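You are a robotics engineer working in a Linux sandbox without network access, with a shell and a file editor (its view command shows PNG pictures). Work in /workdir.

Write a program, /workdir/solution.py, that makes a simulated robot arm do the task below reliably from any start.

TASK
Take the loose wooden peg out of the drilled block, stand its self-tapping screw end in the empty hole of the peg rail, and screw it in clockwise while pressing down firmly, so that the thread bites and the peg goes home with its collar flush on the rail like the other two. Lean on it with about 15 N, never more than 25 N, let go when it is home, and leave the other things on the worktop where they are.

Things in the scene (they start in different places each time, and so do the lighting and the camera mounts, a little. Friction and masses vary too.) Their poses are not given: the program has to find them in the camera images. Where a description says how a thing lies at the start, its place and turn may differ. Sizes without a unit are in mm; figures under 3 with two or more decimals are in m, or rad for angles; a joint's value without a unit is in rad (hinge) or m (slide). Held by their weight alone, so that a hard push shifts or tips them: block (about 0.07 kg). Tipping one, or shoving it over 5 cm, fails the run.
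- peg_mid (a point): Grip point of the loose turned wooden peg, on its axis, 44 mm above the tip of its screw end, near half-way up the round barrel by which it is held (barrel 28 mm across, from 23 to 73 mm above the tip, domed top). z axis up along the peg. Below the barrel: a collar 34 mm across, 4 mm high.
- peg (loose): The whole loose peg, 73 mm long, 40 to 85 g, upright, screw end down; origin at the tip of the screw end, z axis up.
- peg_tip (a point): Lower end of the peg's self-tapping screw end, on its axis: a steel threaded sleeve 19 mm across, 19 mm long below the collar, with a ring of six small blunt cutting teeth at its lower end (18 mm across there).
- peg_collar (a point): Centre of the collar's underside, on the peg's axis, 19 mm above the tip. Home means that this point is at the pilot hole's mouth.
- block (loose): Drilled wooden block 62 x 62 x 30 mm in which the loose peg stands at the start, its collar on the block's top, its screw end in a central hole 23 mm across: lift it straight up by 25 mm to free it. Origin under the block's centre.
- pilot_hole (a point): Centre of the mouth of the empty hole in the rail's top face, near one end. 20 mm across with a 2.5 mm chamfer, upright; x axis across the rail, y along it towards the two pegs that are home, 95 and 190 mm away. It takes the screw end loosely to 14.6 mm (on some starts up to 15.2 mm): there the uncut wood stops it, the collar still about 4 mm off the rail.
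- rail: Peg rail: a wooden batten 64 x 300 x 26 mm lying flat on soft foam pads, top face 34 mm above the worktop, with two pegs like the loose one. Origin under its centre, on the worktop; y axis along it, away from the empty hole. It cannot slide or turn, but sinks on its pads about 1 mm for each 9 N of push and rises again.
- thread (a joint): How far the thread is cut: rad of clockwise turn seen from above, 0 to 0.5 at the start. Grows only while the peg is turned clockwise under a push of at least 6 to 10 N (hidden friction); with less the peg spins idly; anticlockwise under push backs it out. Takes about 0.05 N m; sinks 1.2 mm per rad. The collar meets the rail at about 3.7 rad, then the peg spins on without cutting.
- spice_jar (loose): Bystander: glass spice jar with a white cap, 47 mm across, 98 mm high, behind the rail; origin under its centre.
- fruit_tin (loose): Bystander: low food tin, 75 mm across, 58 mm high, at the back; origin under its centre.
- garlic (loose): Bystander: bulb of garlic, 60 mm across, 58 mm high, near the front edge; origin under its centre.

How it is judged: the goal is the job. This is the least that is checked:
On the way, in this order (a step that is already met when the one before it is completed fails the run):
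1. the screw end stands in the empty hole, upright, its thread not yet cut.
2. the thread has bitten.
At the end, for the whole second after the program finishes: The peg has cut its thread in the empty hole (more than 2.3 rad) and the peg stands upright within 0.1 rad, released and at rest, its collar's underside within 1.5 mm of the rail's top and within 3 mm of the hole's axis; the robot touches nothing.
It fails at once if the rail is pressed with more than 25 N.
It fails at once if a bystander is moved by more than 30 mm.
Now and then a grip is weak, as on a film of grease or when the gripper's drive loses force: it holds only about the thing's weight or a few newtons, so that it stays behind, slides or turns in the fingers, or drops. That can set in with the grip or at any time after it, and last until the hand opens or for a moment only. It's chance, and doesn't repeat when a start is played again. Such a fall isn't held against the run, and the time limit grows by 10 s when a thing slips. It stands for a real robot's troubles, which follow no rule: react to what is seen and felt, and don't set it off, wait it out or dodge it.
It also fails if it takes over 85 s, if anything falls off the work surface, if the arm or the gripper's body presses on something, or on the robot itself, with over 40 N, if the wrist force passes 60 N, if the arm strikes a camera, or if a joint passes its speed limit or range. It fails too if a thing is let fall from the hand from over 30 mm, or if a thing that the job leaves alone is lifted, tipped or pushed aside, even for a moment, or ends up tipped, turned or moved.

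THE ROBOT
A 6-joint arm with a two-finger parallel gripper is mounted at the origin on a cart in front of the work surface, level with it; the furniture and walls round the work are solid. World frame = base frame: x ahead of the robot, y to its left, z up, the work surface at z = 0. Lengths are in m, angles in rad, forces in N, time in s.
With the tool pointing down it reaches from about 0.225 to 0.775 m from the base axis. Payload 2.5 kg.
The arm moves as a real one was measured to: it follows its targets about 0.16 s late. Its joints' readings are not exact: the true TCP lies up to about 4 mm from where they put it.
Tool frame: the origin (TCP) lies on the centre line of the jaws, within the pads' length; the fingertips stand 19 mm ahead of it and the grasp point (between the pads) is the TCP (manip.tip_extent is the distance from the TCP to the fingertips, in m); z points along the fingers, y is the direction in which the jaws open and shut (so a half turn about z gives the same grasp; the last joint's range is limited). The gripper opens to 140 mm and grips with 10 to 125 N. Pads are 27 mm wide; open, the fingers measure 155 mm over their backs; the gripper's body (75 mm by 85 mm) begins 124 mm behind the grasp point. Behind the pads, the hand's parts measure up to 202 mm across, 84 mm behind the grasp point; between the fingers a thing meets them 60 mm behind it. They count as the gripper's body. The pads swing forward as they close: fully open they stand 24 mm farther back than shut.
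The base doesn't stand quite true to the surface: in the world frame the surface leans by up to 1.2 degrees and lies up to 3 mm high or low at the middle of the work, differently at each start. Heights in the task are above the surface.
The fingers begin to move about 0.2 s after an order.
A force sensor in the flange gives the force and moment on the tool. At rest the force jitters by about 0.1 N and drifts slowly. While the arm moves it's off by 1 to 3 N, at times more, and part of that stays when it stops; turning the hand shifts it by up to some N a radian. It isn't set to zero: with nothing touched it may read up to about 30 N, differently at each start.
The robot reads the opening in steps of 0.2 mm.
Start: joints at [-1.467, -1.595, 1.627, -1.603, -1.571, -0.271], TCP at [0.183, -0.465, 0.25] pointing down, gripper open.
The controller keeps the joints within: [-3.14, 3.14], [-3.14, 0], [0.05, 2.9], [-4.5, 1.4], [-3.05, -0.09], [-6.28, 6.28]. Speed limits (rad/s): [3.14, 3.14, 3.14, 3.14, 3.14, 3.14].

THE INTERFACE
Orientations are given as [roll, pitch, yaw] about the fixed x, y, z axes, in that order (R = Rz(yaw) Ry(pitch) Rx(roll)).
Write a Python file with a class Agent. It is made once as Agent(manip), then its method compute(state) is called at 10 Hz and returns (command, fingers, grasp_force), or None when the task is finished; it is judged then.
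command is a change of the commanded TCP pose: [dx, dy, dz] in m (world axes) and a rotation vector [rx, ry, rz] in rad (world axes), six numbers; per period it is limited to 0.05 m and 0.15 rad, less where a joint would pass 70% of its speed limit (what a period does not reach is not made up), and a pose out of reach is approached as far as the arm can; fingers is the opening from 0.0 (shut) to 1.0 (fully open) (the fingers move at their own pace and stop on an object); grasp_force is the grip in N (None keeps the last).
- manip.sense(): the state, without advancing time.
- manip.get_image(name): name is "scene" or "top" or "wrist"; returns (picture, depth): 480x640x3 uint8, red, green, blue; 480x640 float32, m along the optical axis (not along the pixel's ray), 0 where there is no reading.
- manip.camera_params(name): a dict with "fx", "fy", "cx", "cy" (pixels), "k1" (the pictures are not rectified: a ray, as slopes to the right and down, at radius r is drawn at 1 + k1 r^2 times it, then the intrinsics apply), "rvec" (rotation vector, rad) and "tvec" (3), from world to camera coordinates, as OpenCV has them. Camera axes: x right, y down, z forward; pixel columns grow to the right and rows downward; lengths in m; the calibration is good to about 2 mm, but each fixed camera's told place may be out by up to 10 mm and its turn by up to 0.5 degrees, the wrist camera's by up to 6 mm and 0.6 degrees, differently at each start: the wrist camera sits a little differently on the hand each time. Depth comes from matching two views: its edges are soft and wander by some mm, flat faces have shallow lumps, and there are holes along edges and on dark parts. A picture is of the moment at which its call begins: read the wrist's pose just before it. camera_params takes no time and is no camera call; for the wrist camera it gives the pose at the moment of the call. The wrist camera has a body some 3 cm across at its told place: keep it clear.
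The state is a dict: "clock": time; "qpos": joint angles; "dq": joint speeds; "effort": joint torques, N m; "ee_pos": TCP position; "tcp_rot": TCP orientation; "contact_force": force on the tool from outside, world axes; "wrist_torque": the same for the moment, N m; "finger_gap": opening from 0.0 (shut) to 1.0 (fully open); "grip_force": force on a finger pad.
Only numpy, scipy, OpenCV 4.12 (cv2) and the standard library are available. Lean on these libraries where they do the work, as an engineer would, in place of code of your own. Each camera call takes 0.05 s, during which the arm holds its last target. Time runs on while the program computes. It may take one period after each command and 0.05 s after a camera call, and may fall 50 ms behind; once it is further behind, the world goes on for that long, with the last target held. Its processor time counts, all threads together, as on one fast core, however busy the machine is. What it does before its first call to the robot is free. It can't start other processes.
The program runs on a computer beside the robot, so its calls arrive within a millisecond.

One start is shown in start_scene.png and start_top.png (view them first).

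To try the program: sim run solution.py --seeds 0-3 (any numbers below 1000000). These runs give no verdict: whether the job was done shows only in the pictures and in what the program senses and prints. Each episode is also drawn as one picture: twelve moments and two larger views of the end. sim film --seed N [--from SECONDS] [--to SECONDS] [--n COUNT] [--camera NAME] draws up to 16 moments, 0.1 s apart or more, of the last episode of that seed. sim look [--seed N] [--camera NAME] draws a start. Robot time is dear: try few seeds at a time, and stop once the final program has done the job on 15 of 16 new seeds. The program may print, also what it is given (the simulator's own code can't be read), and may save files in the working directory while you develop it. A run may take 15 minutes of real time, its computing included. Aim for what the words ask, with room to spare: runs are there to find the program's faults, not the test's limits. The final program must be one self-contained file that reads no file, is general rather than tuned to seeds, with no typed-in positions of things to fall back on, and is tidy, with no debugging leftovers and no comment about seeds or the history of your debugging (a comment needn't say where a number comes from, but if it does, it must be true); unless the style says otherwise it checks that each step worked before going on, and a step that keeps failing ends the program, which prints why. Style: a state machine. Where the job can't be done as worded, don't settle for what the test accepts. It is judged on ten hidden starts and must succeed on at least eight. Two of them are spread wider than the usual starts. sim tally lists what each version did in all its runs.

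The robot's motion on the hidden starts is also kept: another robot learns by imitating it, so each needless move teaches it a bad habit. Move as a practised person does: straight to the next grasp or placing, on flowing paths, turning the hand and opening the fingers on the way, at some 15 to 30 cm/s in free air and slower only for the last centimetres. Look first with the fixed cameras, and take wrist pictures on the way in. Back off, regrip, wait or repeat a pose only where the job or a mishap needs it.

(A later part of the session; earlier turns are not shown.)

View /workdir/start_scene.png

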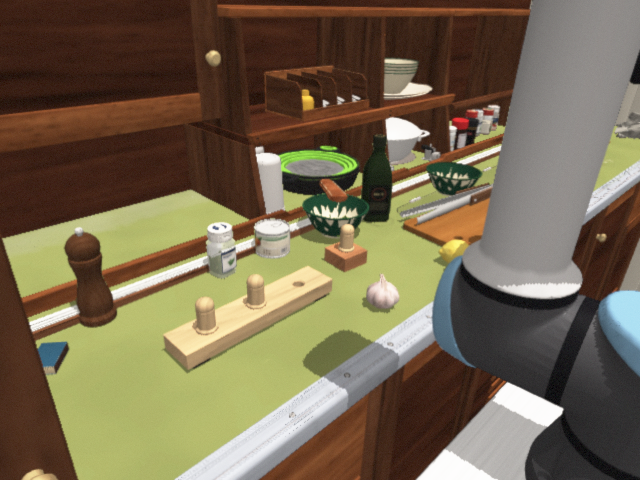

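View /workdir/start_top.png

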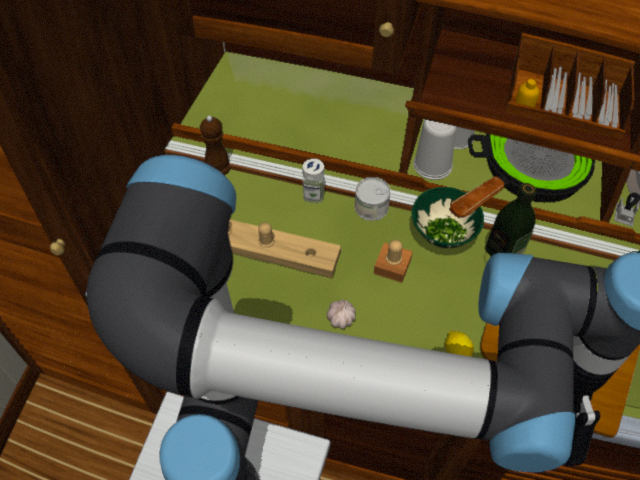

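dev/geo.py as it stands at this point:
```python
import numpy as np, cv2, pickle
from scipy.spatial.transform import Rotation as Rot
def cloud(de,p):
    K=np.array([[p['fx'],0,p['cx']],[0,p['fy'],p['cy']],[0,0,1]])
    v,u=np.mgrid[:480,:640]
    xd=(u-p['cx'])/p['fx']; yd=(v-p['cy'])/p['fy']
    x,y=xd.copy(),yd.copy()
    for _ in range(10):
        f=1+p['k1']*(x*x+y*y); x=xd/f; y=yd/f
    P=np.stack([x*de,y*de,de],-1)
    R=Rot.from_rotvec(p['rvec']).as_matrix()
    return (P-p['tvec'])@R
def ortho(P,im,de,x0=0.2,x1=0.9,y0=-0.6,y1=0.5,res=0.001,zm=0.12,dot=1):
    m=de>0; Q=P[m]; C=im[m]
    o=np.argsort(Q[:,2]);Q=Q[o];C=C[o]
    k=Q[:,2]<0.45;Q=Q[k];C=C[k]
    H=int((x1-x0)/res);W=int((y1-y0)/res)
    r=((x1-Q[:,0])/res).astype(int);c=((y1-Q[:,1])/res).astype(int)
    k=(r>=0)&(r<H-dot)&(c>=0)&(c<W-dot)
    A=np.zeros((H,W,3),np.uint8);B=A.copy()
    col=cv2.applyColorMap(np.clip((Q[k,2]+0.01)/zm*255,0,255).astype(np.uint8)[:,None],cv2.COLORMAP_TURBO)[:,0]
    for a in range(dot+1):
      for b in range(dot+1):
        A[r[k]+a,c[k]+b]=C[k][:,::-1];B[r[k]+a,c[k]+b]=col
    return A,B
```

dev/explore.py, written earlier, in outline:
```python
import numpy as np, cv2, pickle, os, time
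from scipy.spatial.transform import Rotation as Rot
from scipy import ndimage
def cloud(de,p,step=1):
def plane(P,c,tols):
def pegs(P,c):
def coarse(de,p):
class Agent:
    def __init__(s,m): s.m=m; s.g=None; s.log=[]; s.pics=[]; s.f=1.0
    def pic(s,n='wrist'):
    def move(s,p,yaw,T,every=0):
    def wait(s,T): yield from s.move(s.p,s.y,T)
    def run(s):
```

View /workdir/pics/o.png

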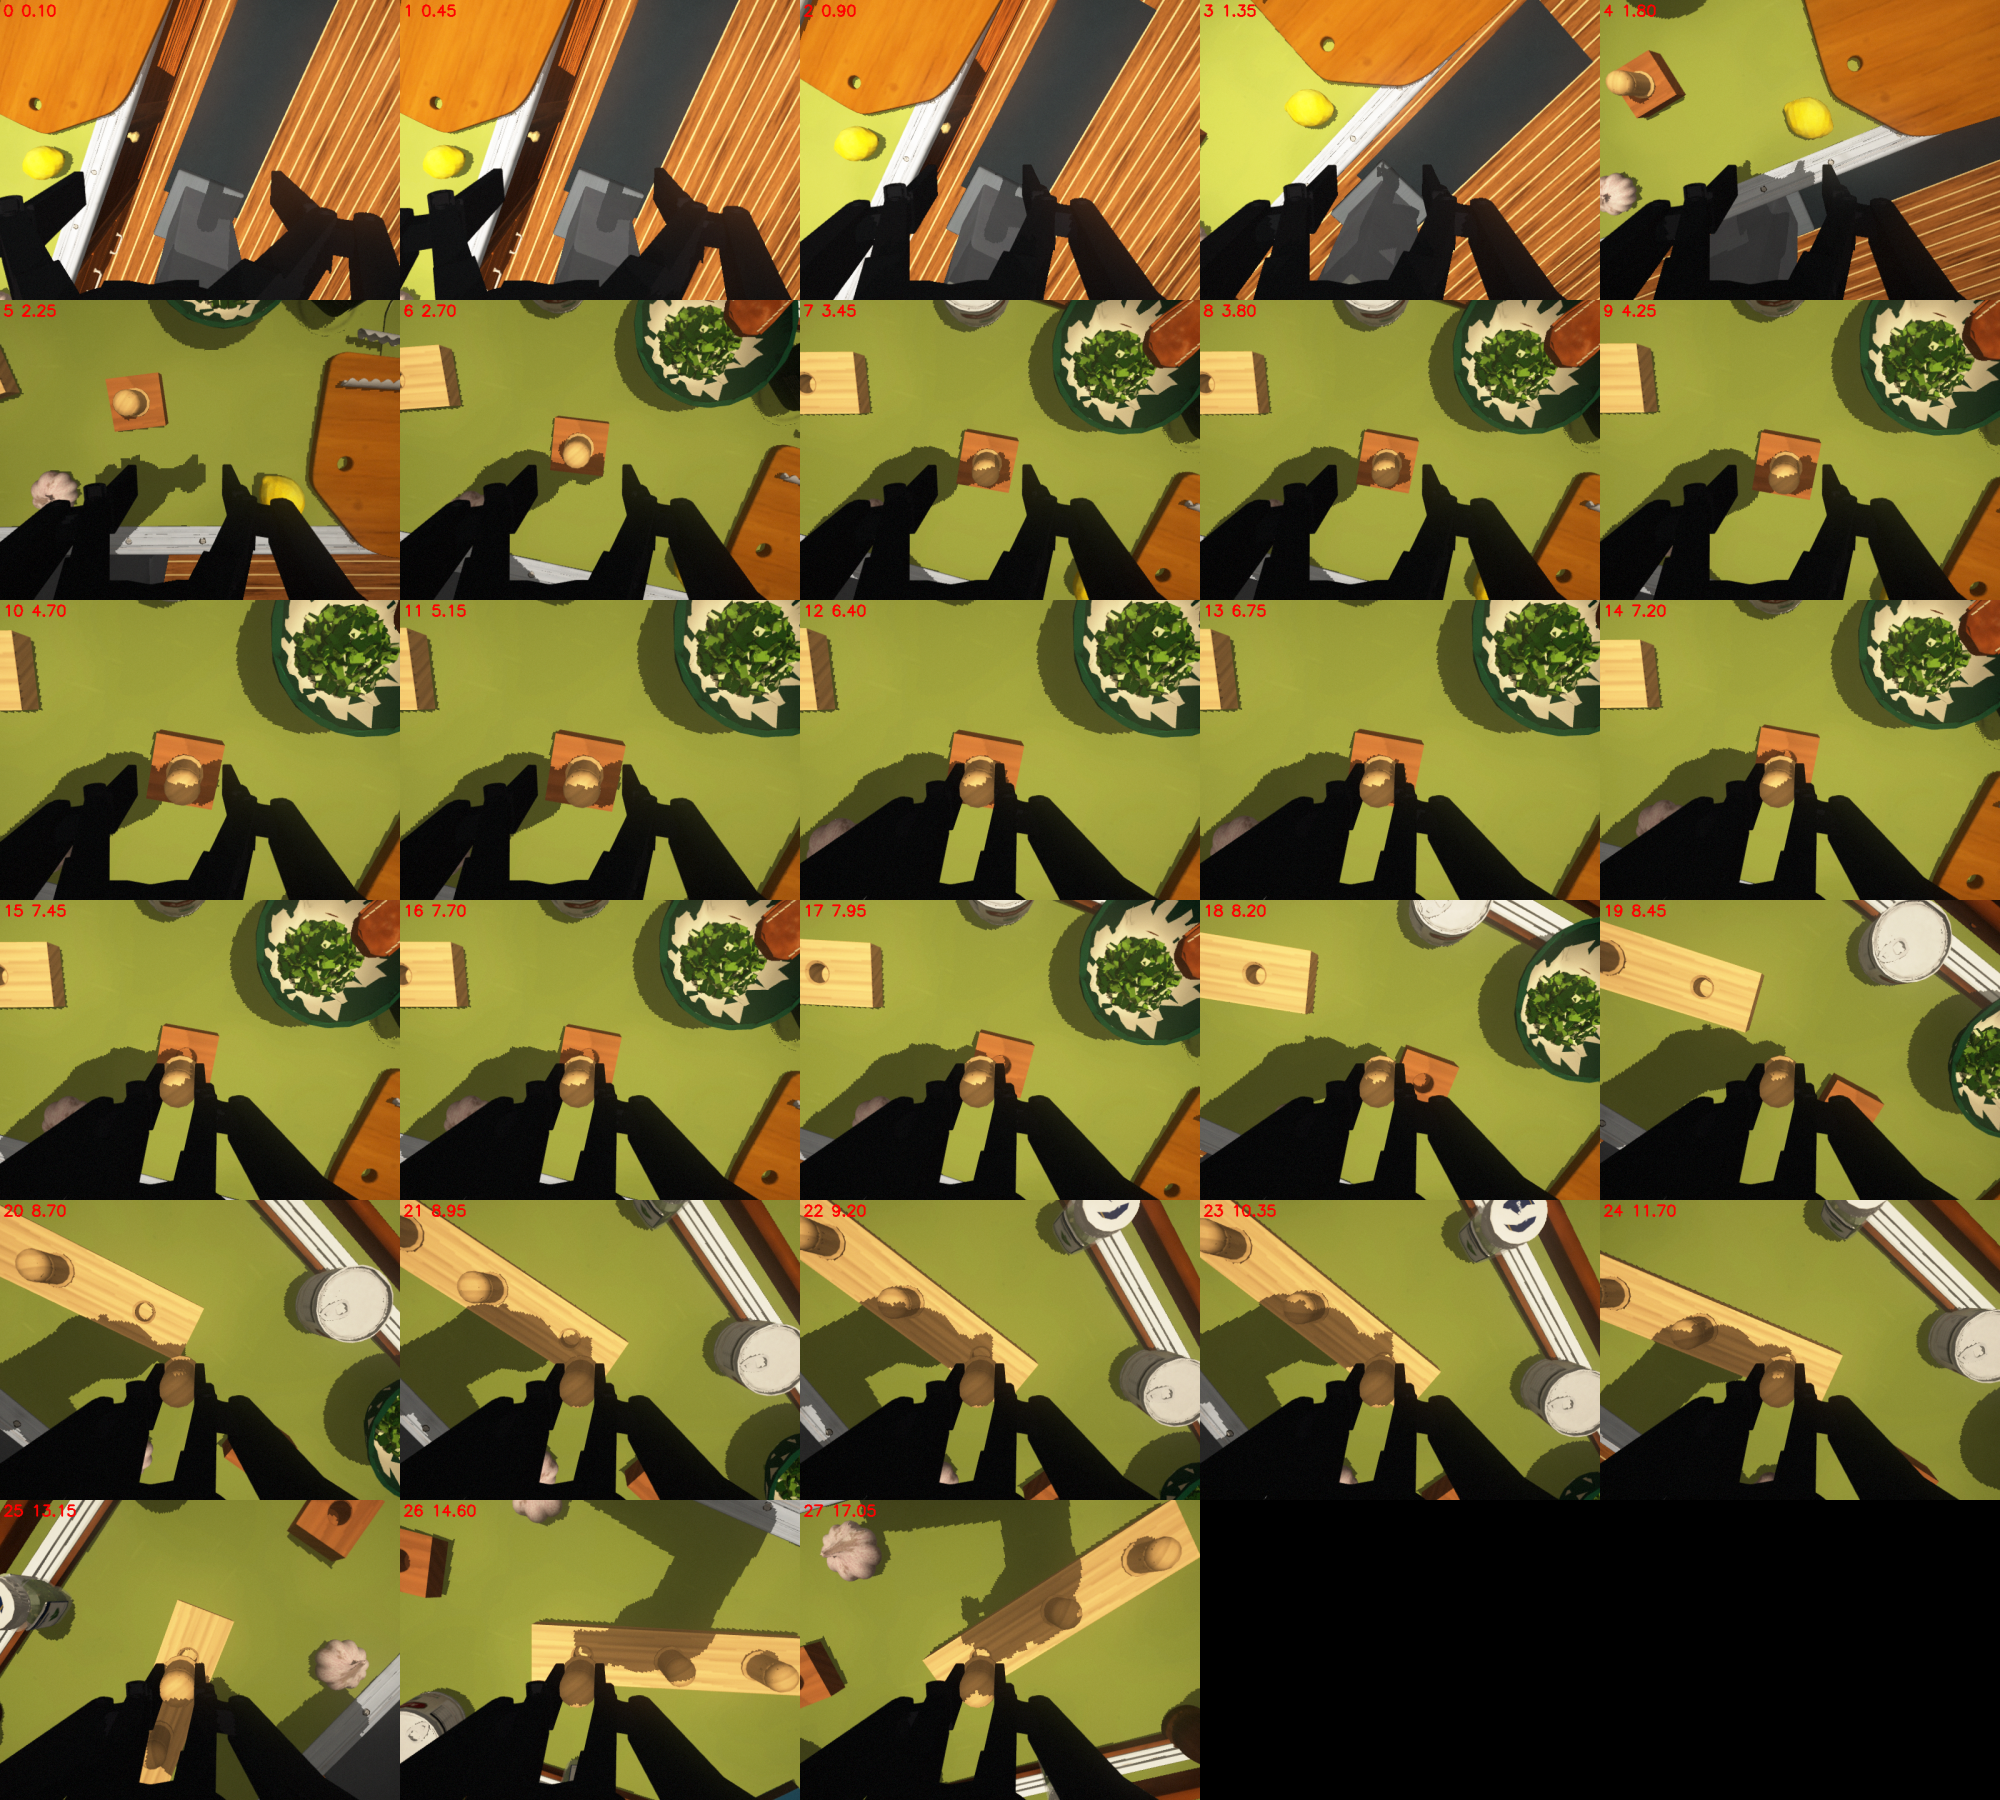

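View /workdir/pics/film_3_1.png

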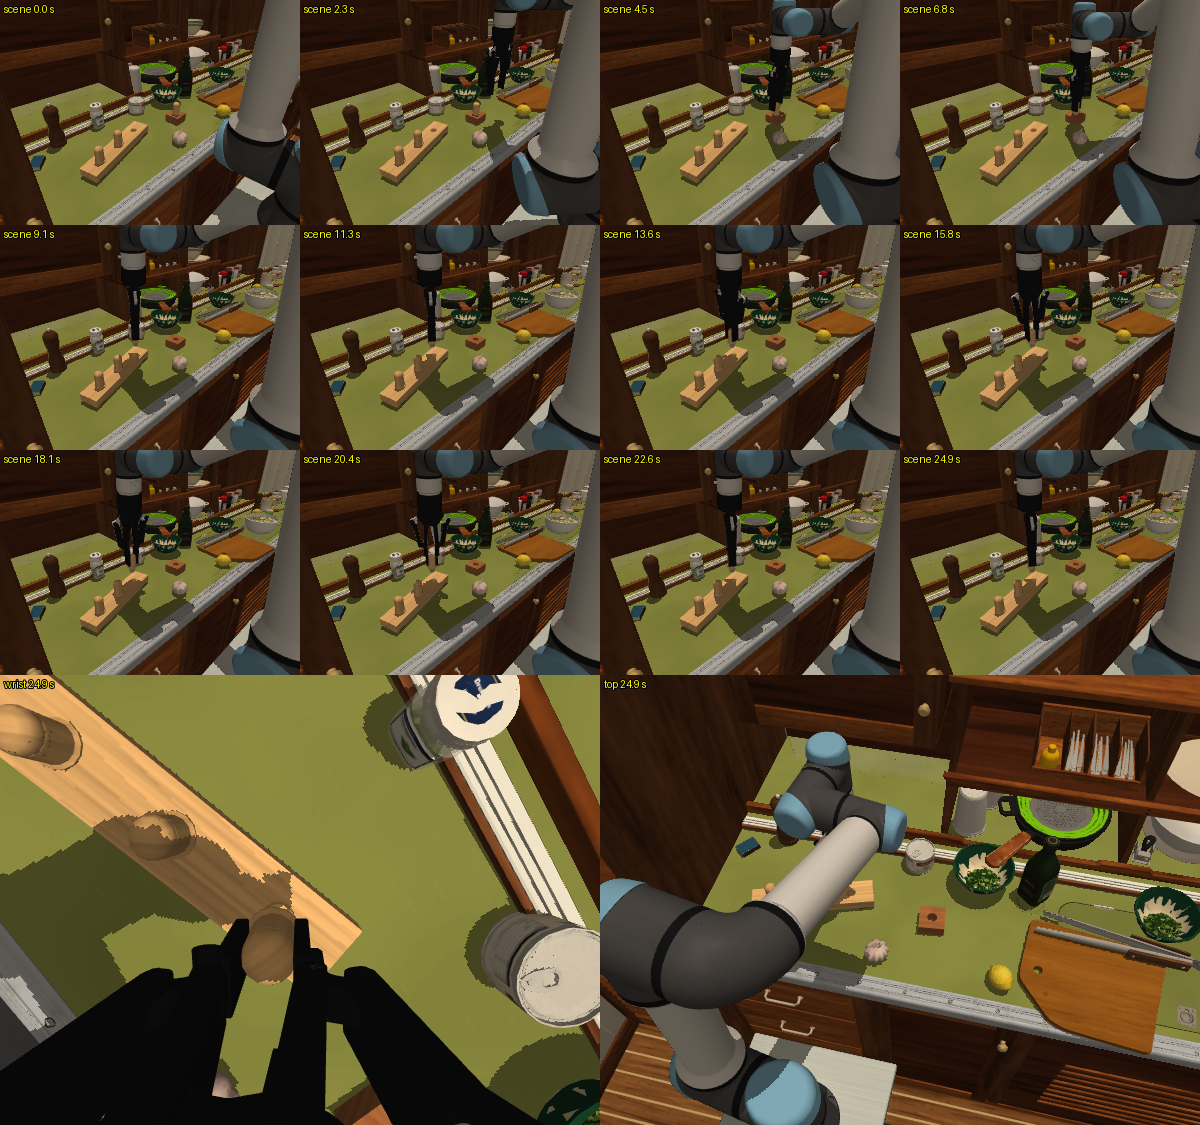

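```bash
cd /workdir/dev; cat > v3.py <<'E'
from geo import *
from explore import plane
import glob
np.set_printoptions(precision=4,suppress=True,linewidth=200)
log,pics=pickle.load(open(glob.glob('/workdir/data/ex*')[0],'rb'))
W=[p for p in pics if p[0]=='wrist']
def proj(X,p):
    R=Rot.from_rotvec(p['rvec']).as_matrix(); c=X@R.T+p['tvec']; x=c[...,:2]/c[...,2:]; x=x*(1+p['k1']*(x*x).sum(-1,keepdims=True))
    return (x*[p['fx'],p['fy']]+[p['cx'],p['cy']]).astype(np.float32)
A=[];B=[]
h=np.array([0.531,0.044])
for i in (17,18,19,20,21,22,25):
    n,st,p,im,de=W[i]; P=cloud(de,p); Q=P[de>0]
    T=Q[(np.abs(Q[:,2]+0.005)<0.012)&(Q[:,0]<0.66)&(Q[:,0]>0.37)]
    print(i,'table',plane(T,np.array([0,0,np.median(T[:,2])]),(0.01,0.005,0.003,0.002)))
    S=Q[(np.linalg.norm(Q[:,:2]-h,axis=1)<0.06)&(Q[:,2]>0.02)&(Q[:,2]<0.04)]
    c=plane(S,np.array([0,0,np.median(S[:,2])]),(0.004,0.002,0.001)); print(c,c@np.r_[h,1])
    g=np.arange(-140,140)*0.00025
    X=np.stack(np.meshgrid(h[0]-g,h[1]-g,indexing='ij'),-1); X=np.dstack([X,X@c[:2]+c[2]])
    uv=proj(X,p); A.append(cv2.remap(im[...,::-1].copy(),uv,None,cv2.INTER_CUBIC))
    z=cv2.remap(P[...,2].astype(np.float32),uv,None,cv2.INTER_NEAREST)-X[...,2]
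    B.append(cv2.applyColorMap(np.clip((z+0.012)/0.016*255,0,255).astype(np.uint8),cv2.COLORMAP_TURBO))
C=[];D=[]
for i in (6,9,11,12,16,19,22):
    n,st,p,im,de=W[i]; P=cloud(de,p); Rt=Rot.from_euler('xyz',st['tcp_rot']).as_matrix(); Z=((P-st['ee_pos'])@Rt)[...,2]
    sl=(slice(205,345),slice(215,355))
    C.append(cv2.resize(im[sl][...,::-1],None,fx=2,fy=2,interpolation=cv2.INTER_CUBIC))
    D.append(cv2.resize(cv2.applyColorMap(np.clip((Z[sl]+0.04)/0.14*255,0,255).astype(np.uint8),cv2.COLORMAP_TURBO),None,fx=2,fy=2,interpolation=0))
cv2.imwrite('/workdir/pics/o.png',np.vstack([np.hstack(x) for x in (A,B,C,D)]))
o=[]
for i in (6,19):
    n,st,p,im,de=W[i]; Rt=Rot.from_euler('xyz',st['tcp_rot']).as_matrix()
    a=cv2.resize(((im[220:370,170:410,::-1]/255.)**0.5*255).astype(np.uint8),None,fx=4,fy=4,interpolation=cv2.INTER_CUBIC)
    g=st['finger_gap']*0.07
    for x in (-.0135,.0135):
      for y in (-g,g):
        for z in (0.019,0.0,-0.03):
            uv=(proj(st['ee_pos']+Rt@[x,y,z],p)-[170,220]+0.5)*4-0.5; cv2.circle(a,tuple(int(round(k)) for k in uv),2,(0,0,255),-1)
    o.append(a)
cv2.imwrite('/workdir/pics/o2.png',np.hstack(o))
E
python3 v3.py
```

View /workdir/pics/o.png

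View /workdir/pics/o2.png

```text
17 table [-0.0208 -0.0014  0.0121]
[-0.0221 -0.0025  0.0467] 0.03482154970173272
18 table [-0.0208 -0.0018  0.012 ]
[-0.0216 -0.0017  0.0463] 0.03480139551084346
19 table [-0.0208 -0.0023  0.012 ]
[-0.0207 -0.0022  0.0459] 0.03479359482748272
20 table [-0.0207 -0.0028  0.0121]
[-0.0198 -0.0018  0.0454] 0.03481455114368238
21 table [-0.0203 -0.0034  0.012 ]
[-0.0219 -0.0036  0.0467] 0.03487609072039531
22 table [-0.0203 -0.0036  0.012 ]
[-0.0224 -0.0047  0.0471] 0.03496155465380249
25 table [-0.017   0.0019  0.0102]
[-0.0167  0.0033  0.0438] 0.03504904060342746
```

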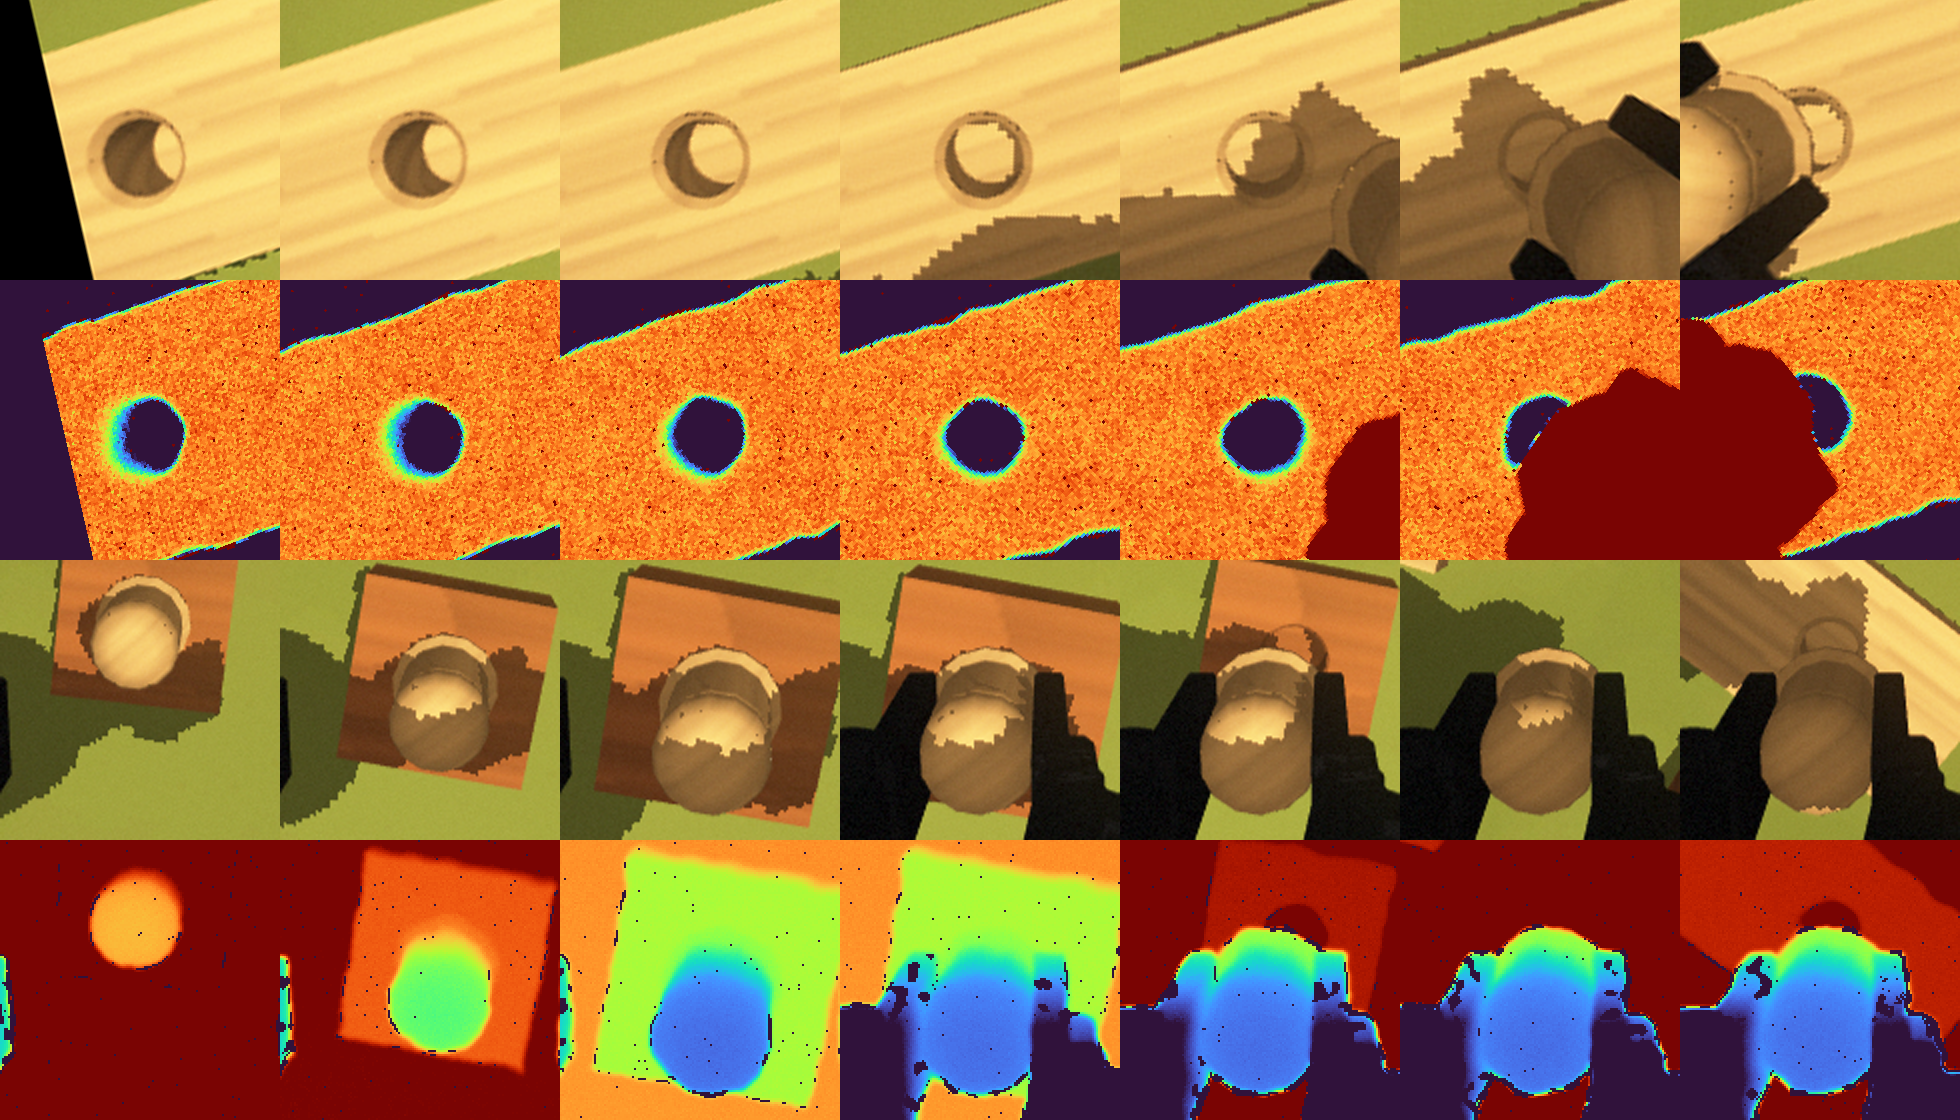

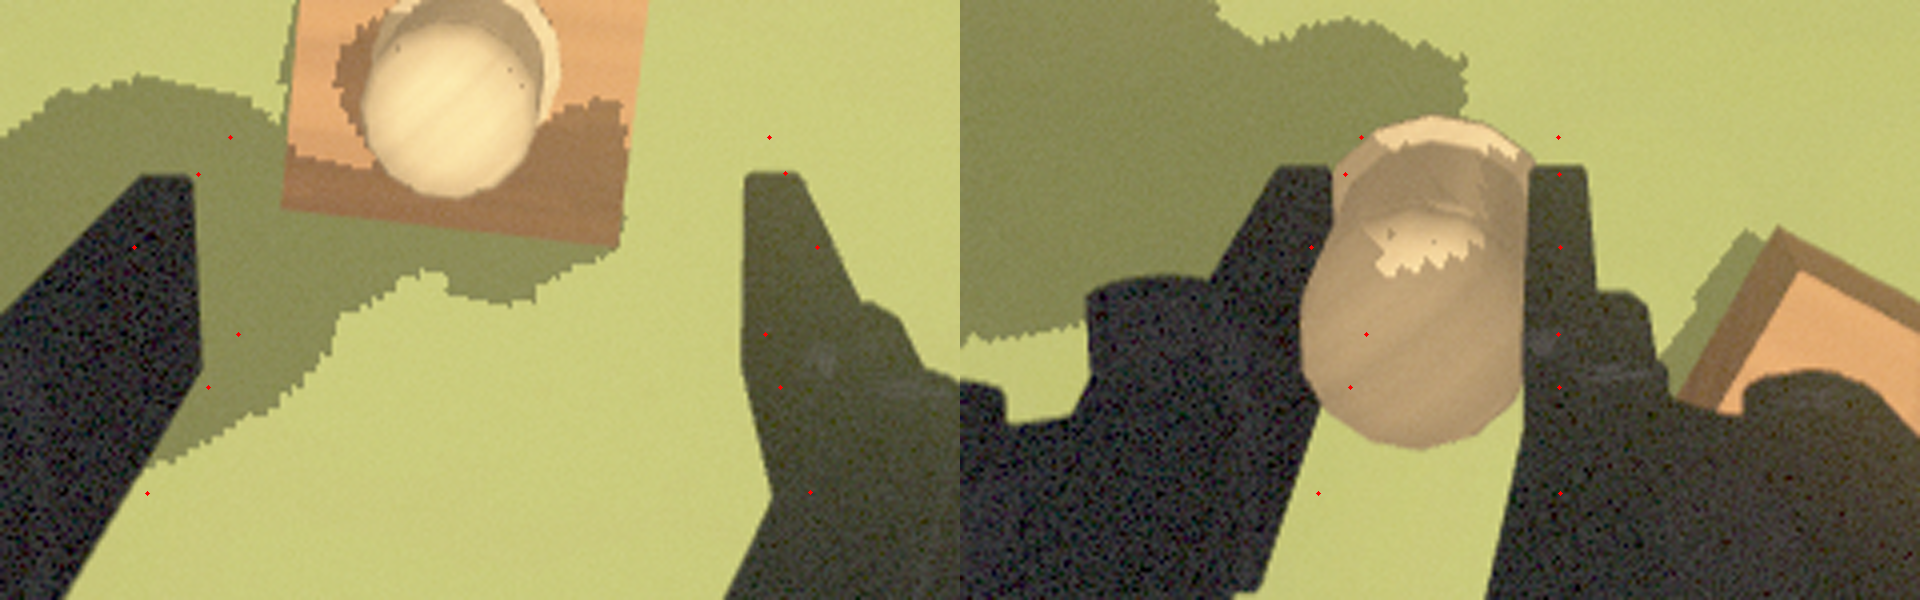

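```bash
cd /workdir/dev; cat > v4.py <<'E'
from geo import *
from explore import plane
from scipy.optimize import least_squares
import glob
np.set_printoptions(precision=2,suppress=True,linewidth=200)
log,pics=pickle.load(open(glob.glob('/workdir/data/ex*')[0],'rb'))
W=[p for p in pics if p[0]=='wrist']
def dome(Q,c0,free=False):
    c=np.r_[c0,0.014]
    for _ in range(3):
        S=Q[(np.linalg.norm(Q[:,:2]-c[:2],axis=1)<0.0115)&(np.abs(Q[:,2]-c[2]-0.01)<0.012)]
        if len(S)<50: return None
        r=least_squares(lambda x:np.linalg.norm(S-x[:3],axis=1)-(x[3] if free else 0.014),c,loss='soft_l1',f_scale=0.0005); c=r.x
    return c,np.std(r.fun),S
for i in (5,6,7,9,10,11):
    n,st,p,im,de=W[i]; Q=cloud(de,p)[de>0]
    c,s,S=dome(Q,[0.503,-0.165,0.072],True); c2,s2,_=dome(Q,[0.503,-0.165,0.072]); print(i,c*1000,s*1000,c2*1000,s2*1000)
r=np.linalg.norm(Q[:,:2]-c[:2],axis=1)
for a in range(0,24): 
    k=(r>a*.001)&(r<a*.001+.001)&(Q[:,2]<0.1); print(a,np.percentile(Q[k,2],[10,50,90])*1000)
print('rail pegs')
for i in range(19,28):
    n,st,p,im,de=W[i]; Q=cloud(de,p)[de>0]; o=[]
    for g in ([0.502,0.135,0.075],[0.473,0.225,0.075]):
        d=dome(Q,g); o.append(None if d is None else d[0][:3]*1000)
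    Rt=Rot.from_euler('xyz',st['tcp_rot']).as_matrix()
    d=dome(Q,st['ee_pos']+[0,0,0.008]); 
    print(i,'%.2f'%st['tcp_rot'][2],o,Rt.T@(d[0][:3]-st['ee_pos'])*1000)
# lag
t=np.array([l[0]['clock'] for l in log]); y=np.array([l[2] for l in log]); ya=np.unwrap([l[0]['tcp_rot'][2] for l in log])
z=np.array([l[1][1] for l in log]); za=np.array([l[0]['ee_pos'][1] for l in log])
for c,a,k in ((y,ya,np.arange(len(t)-68,len(t))),):
    A=np.stack([a[k-1],c[k-1],c[k-2],c[k-3]],1); x=np.linalg.lstsq(A,a[k],rcond=None)[0]; print(x,np.std(A@x-a[k]), np.max(np.abs(c[k-1]-a[k]))/np.max(np.abs(np.diff(c[k]))))
for i in range(0,45): print(t[i],z[i]*1000,za[i]*1000,log[i][0]['dq'][0])
E
python3 v4.py
```

```text
5 [ 501.26 -164.05   68.46   17.18] 0.6888364486327507 [ 501.36 -164.19   72.14   14.  ] 0.7569764877585639
6 [ 501.21 -164.98   67.9    17.76] 0.6360263909795478 [ 501.35 -164.98   72.25   14.  ] 0.7292711808122493
7 [ 500.88 -165.44   68.73   17.16] 0.6284761520775343 [ 501.01 -165.45   72.42   14.  ] 0.7131913850928829
9 [ 501.1  -165.54   68.2    17.52] 0.6198708001968932 [ 501.26 -165.52   72.27   14.  ] 0.7101575935675029
10 [ 501.35 -165.21   68.65   17.02] 0.6043660995167813 [ 501.54 -165.22   72.15   14.  ] 0.6753097703009605
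11 [ 501.06 -165.36   67.69   17.93] 0.5930266279727562 [ 501.34 -165.35   72.22   14.  ] 0.7007040238420982
0 [84.79 85.4  85.72]
1 [84.55 85.21 85.99]
2 [84.32 85.19 85.87]
3 [84.25 84.89 85.7 ]
4 [84.04 84.82 85.6 ]
5 [84.   84.72 85.46]
6 [83.86 84.61 85.39]
7 [83.27 84.14 84.92]
8 [82.76 83.64 84.39]
9 [82.04 83.02 83.84]
10 [81.31 82.2  83.18]
11 [79.89 81.36 82.44]
12 [47.89 79.16 81.26]
13 [41.15 63.63 77.68]
14 [36.48 43.62 73.41]
15 [33.65 35.92 38.21]
16 [31.41 33.47 36.34]
17 [30.78 31.83 33.41]
18 [30.49 31.45 32.8 ]
19 [30.58 31.44 32.46]
20 [30.54 31.41 32.58]
21 [30.57 31.45 32.64]
22 [30.62 31.54 32.57]
23 [30.52 31.5  32.65]
rail pegs
19 0.62 [None, None] [-1.66 -3.29 -8.55]
20 0.77 [array([498.13, 133.23,  75.77]), None] [-1.67 -3.38 -8.57]
21 0.90 [array([498.1 , 132.83,  75.89]), None] [-1.71 -3.4  -8.52]
22 0.98 [array([498.4 , 132.48,  75.95]), array([464.64, 226.2 ,  85.71])] [-1.63 -3.32 -8.55]
23 1.00 [array([498.43, 132.4 ,  75.93]), array([469.78, 222.51,  75.91])] [-1.67 -3.4  -8.56]
24 0.71 [array([498.52, 133.95,  75.96]), None] [-1.74 -3.32 -8.57]
25 -0.90 [array([503.82, 137.6 ,  76.19]), None] [-1.58 -3.3  -8.51]
26 -2.78 [array([507.  , 130.74,  75.62]), array([478.35, 220.67,  75.73])] [-1.67 -3.43 -8.55]
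27 2.88 [array([505.16, 128.96,  75.66]), array([476.3 , 218.5 ,  75.59])] [-1.74 -3.32 -8.55]
[0.32 0.1  0.43 0.15] 1.0625660237136583e-05 1.5276041324717735
0.0 -465.13515836824024 -465.29721501059225 -0.0005325654620628474
0.25 -464.0764018604276 -465.27373879343094 0.0001614319291445872
0.35 -461.4240205917196 -465.1120578299657 0.009903780804118667
0.45 -456.68238963647906 -464.33038064262985 0.032724373913221055
0.6 -449.53888404161165 -461.7616546412704 0.05921503791252135
0.7 -439.84557882931176 -458.33091616396894 0.1174562381674222
0.8 -427.60094899980817 -452.5322644313469 0.18266572436264564
0.9 -412.9315695341098 -444.23205332128106 0.2535692059733774
1.05 -396.07381539675146 -430.3595259198628 0.2514140984606433
1.15 -377.35556153853923 -419.16653731472076 0.37522222426864016
1.25 -357.17788289929666 -404.36534942907406 0.4715710374511213
1.35 -335.9967544106098 -387.07696822783896 0.5499384806274434
1.5 -314.3047509985739 -362.53377571637066 0.45911663865213015
1.6 -292.6127475865379 -345.8065172777848 0.5964929392193494
1.7 -271.4316190978512 -325.9483684873947 0.6654085171157769
1.8 -251.25394045860855 -304.8845420095433 0.6838571520735732
1.95 -232.5356866003963 -277.6605318540022 0.4890841320352187
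2.05 -215.67793246303805 -261.1389320014859 0.5629151072391171
2.15 -201.00855299733976 -243.17232728026514 0.5561878221682021
2.25 -188.7639231678359 -225.81136150846837 0.5065373987724217
2.4 -179.07061795553602 -205.65362171092758 0.30932386083332825
2.5 -171.9271123606687 -195.0432379905117 0.30897019203485304
2.6 -167.1854814054281 -184.95030570105402 0.2642247869282658
2.7 -164.53310013672018 -176.64649162735466 0.20134236013698364
2.85 -163.4743436289075 -168.95675664656827 0.09073690304595099
2.95 -163.31228698655553 -166.16354428118495 0.06111307654153496
3.05 -163.31228698655553 -164.435420732726 0.03180412840426209
3.15 -163.31228698655553 -163.672595660161 0.010880903707209986
3.25 -163.31228698655553 -163.41315350827114 0.002807782201480629
3.35 -163.31228698655553 -163.340645134159 0.0008295308638623542
3.45 -163.32179431220737 -163.31043853084034 0.0008769987763077424
3.6 -163.3786129740413 -163.32542380249603 1.2405764347030764e-05
3.7 -163.5057227639172 -163.35997961263425 -0.0009980016288334192
3.8 -163.70447543429742 -163.41697500962107 -0.0041762449461642814
3.95 -163.96000170809617 -163.48296057057055 -0.007735202552343387
4.05 -164.24661828852885 -163.71519252892847 -0.010119659599541671
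4.15 -164.53323486896153 -163.9349219764367 -0.014887468849488437
4.25 -164.78876114276028 -164.1927122516455 -0.016996060121941152
4.4 -164.9875138131405 -164.468210675746 -0.011289439755825319
4.5 -165.1146236030164 -164.72416997176526 -0.013770822269205518
4.6 -165.17144226485033 -164.8762902297728 -0.010847149002728637
4.7 -165.18094959050217 -165.00001066005453 -0.007024616342503791
4.85 -165.18094959050217 -165.11900896102532 -0.0012042232655637211
4.95 -165.18094959050217 -165.1483218182753 -0.0018476330476769125
5.05 -165.18094959050217 -165.17475543615333 0.0009665310242795841
```

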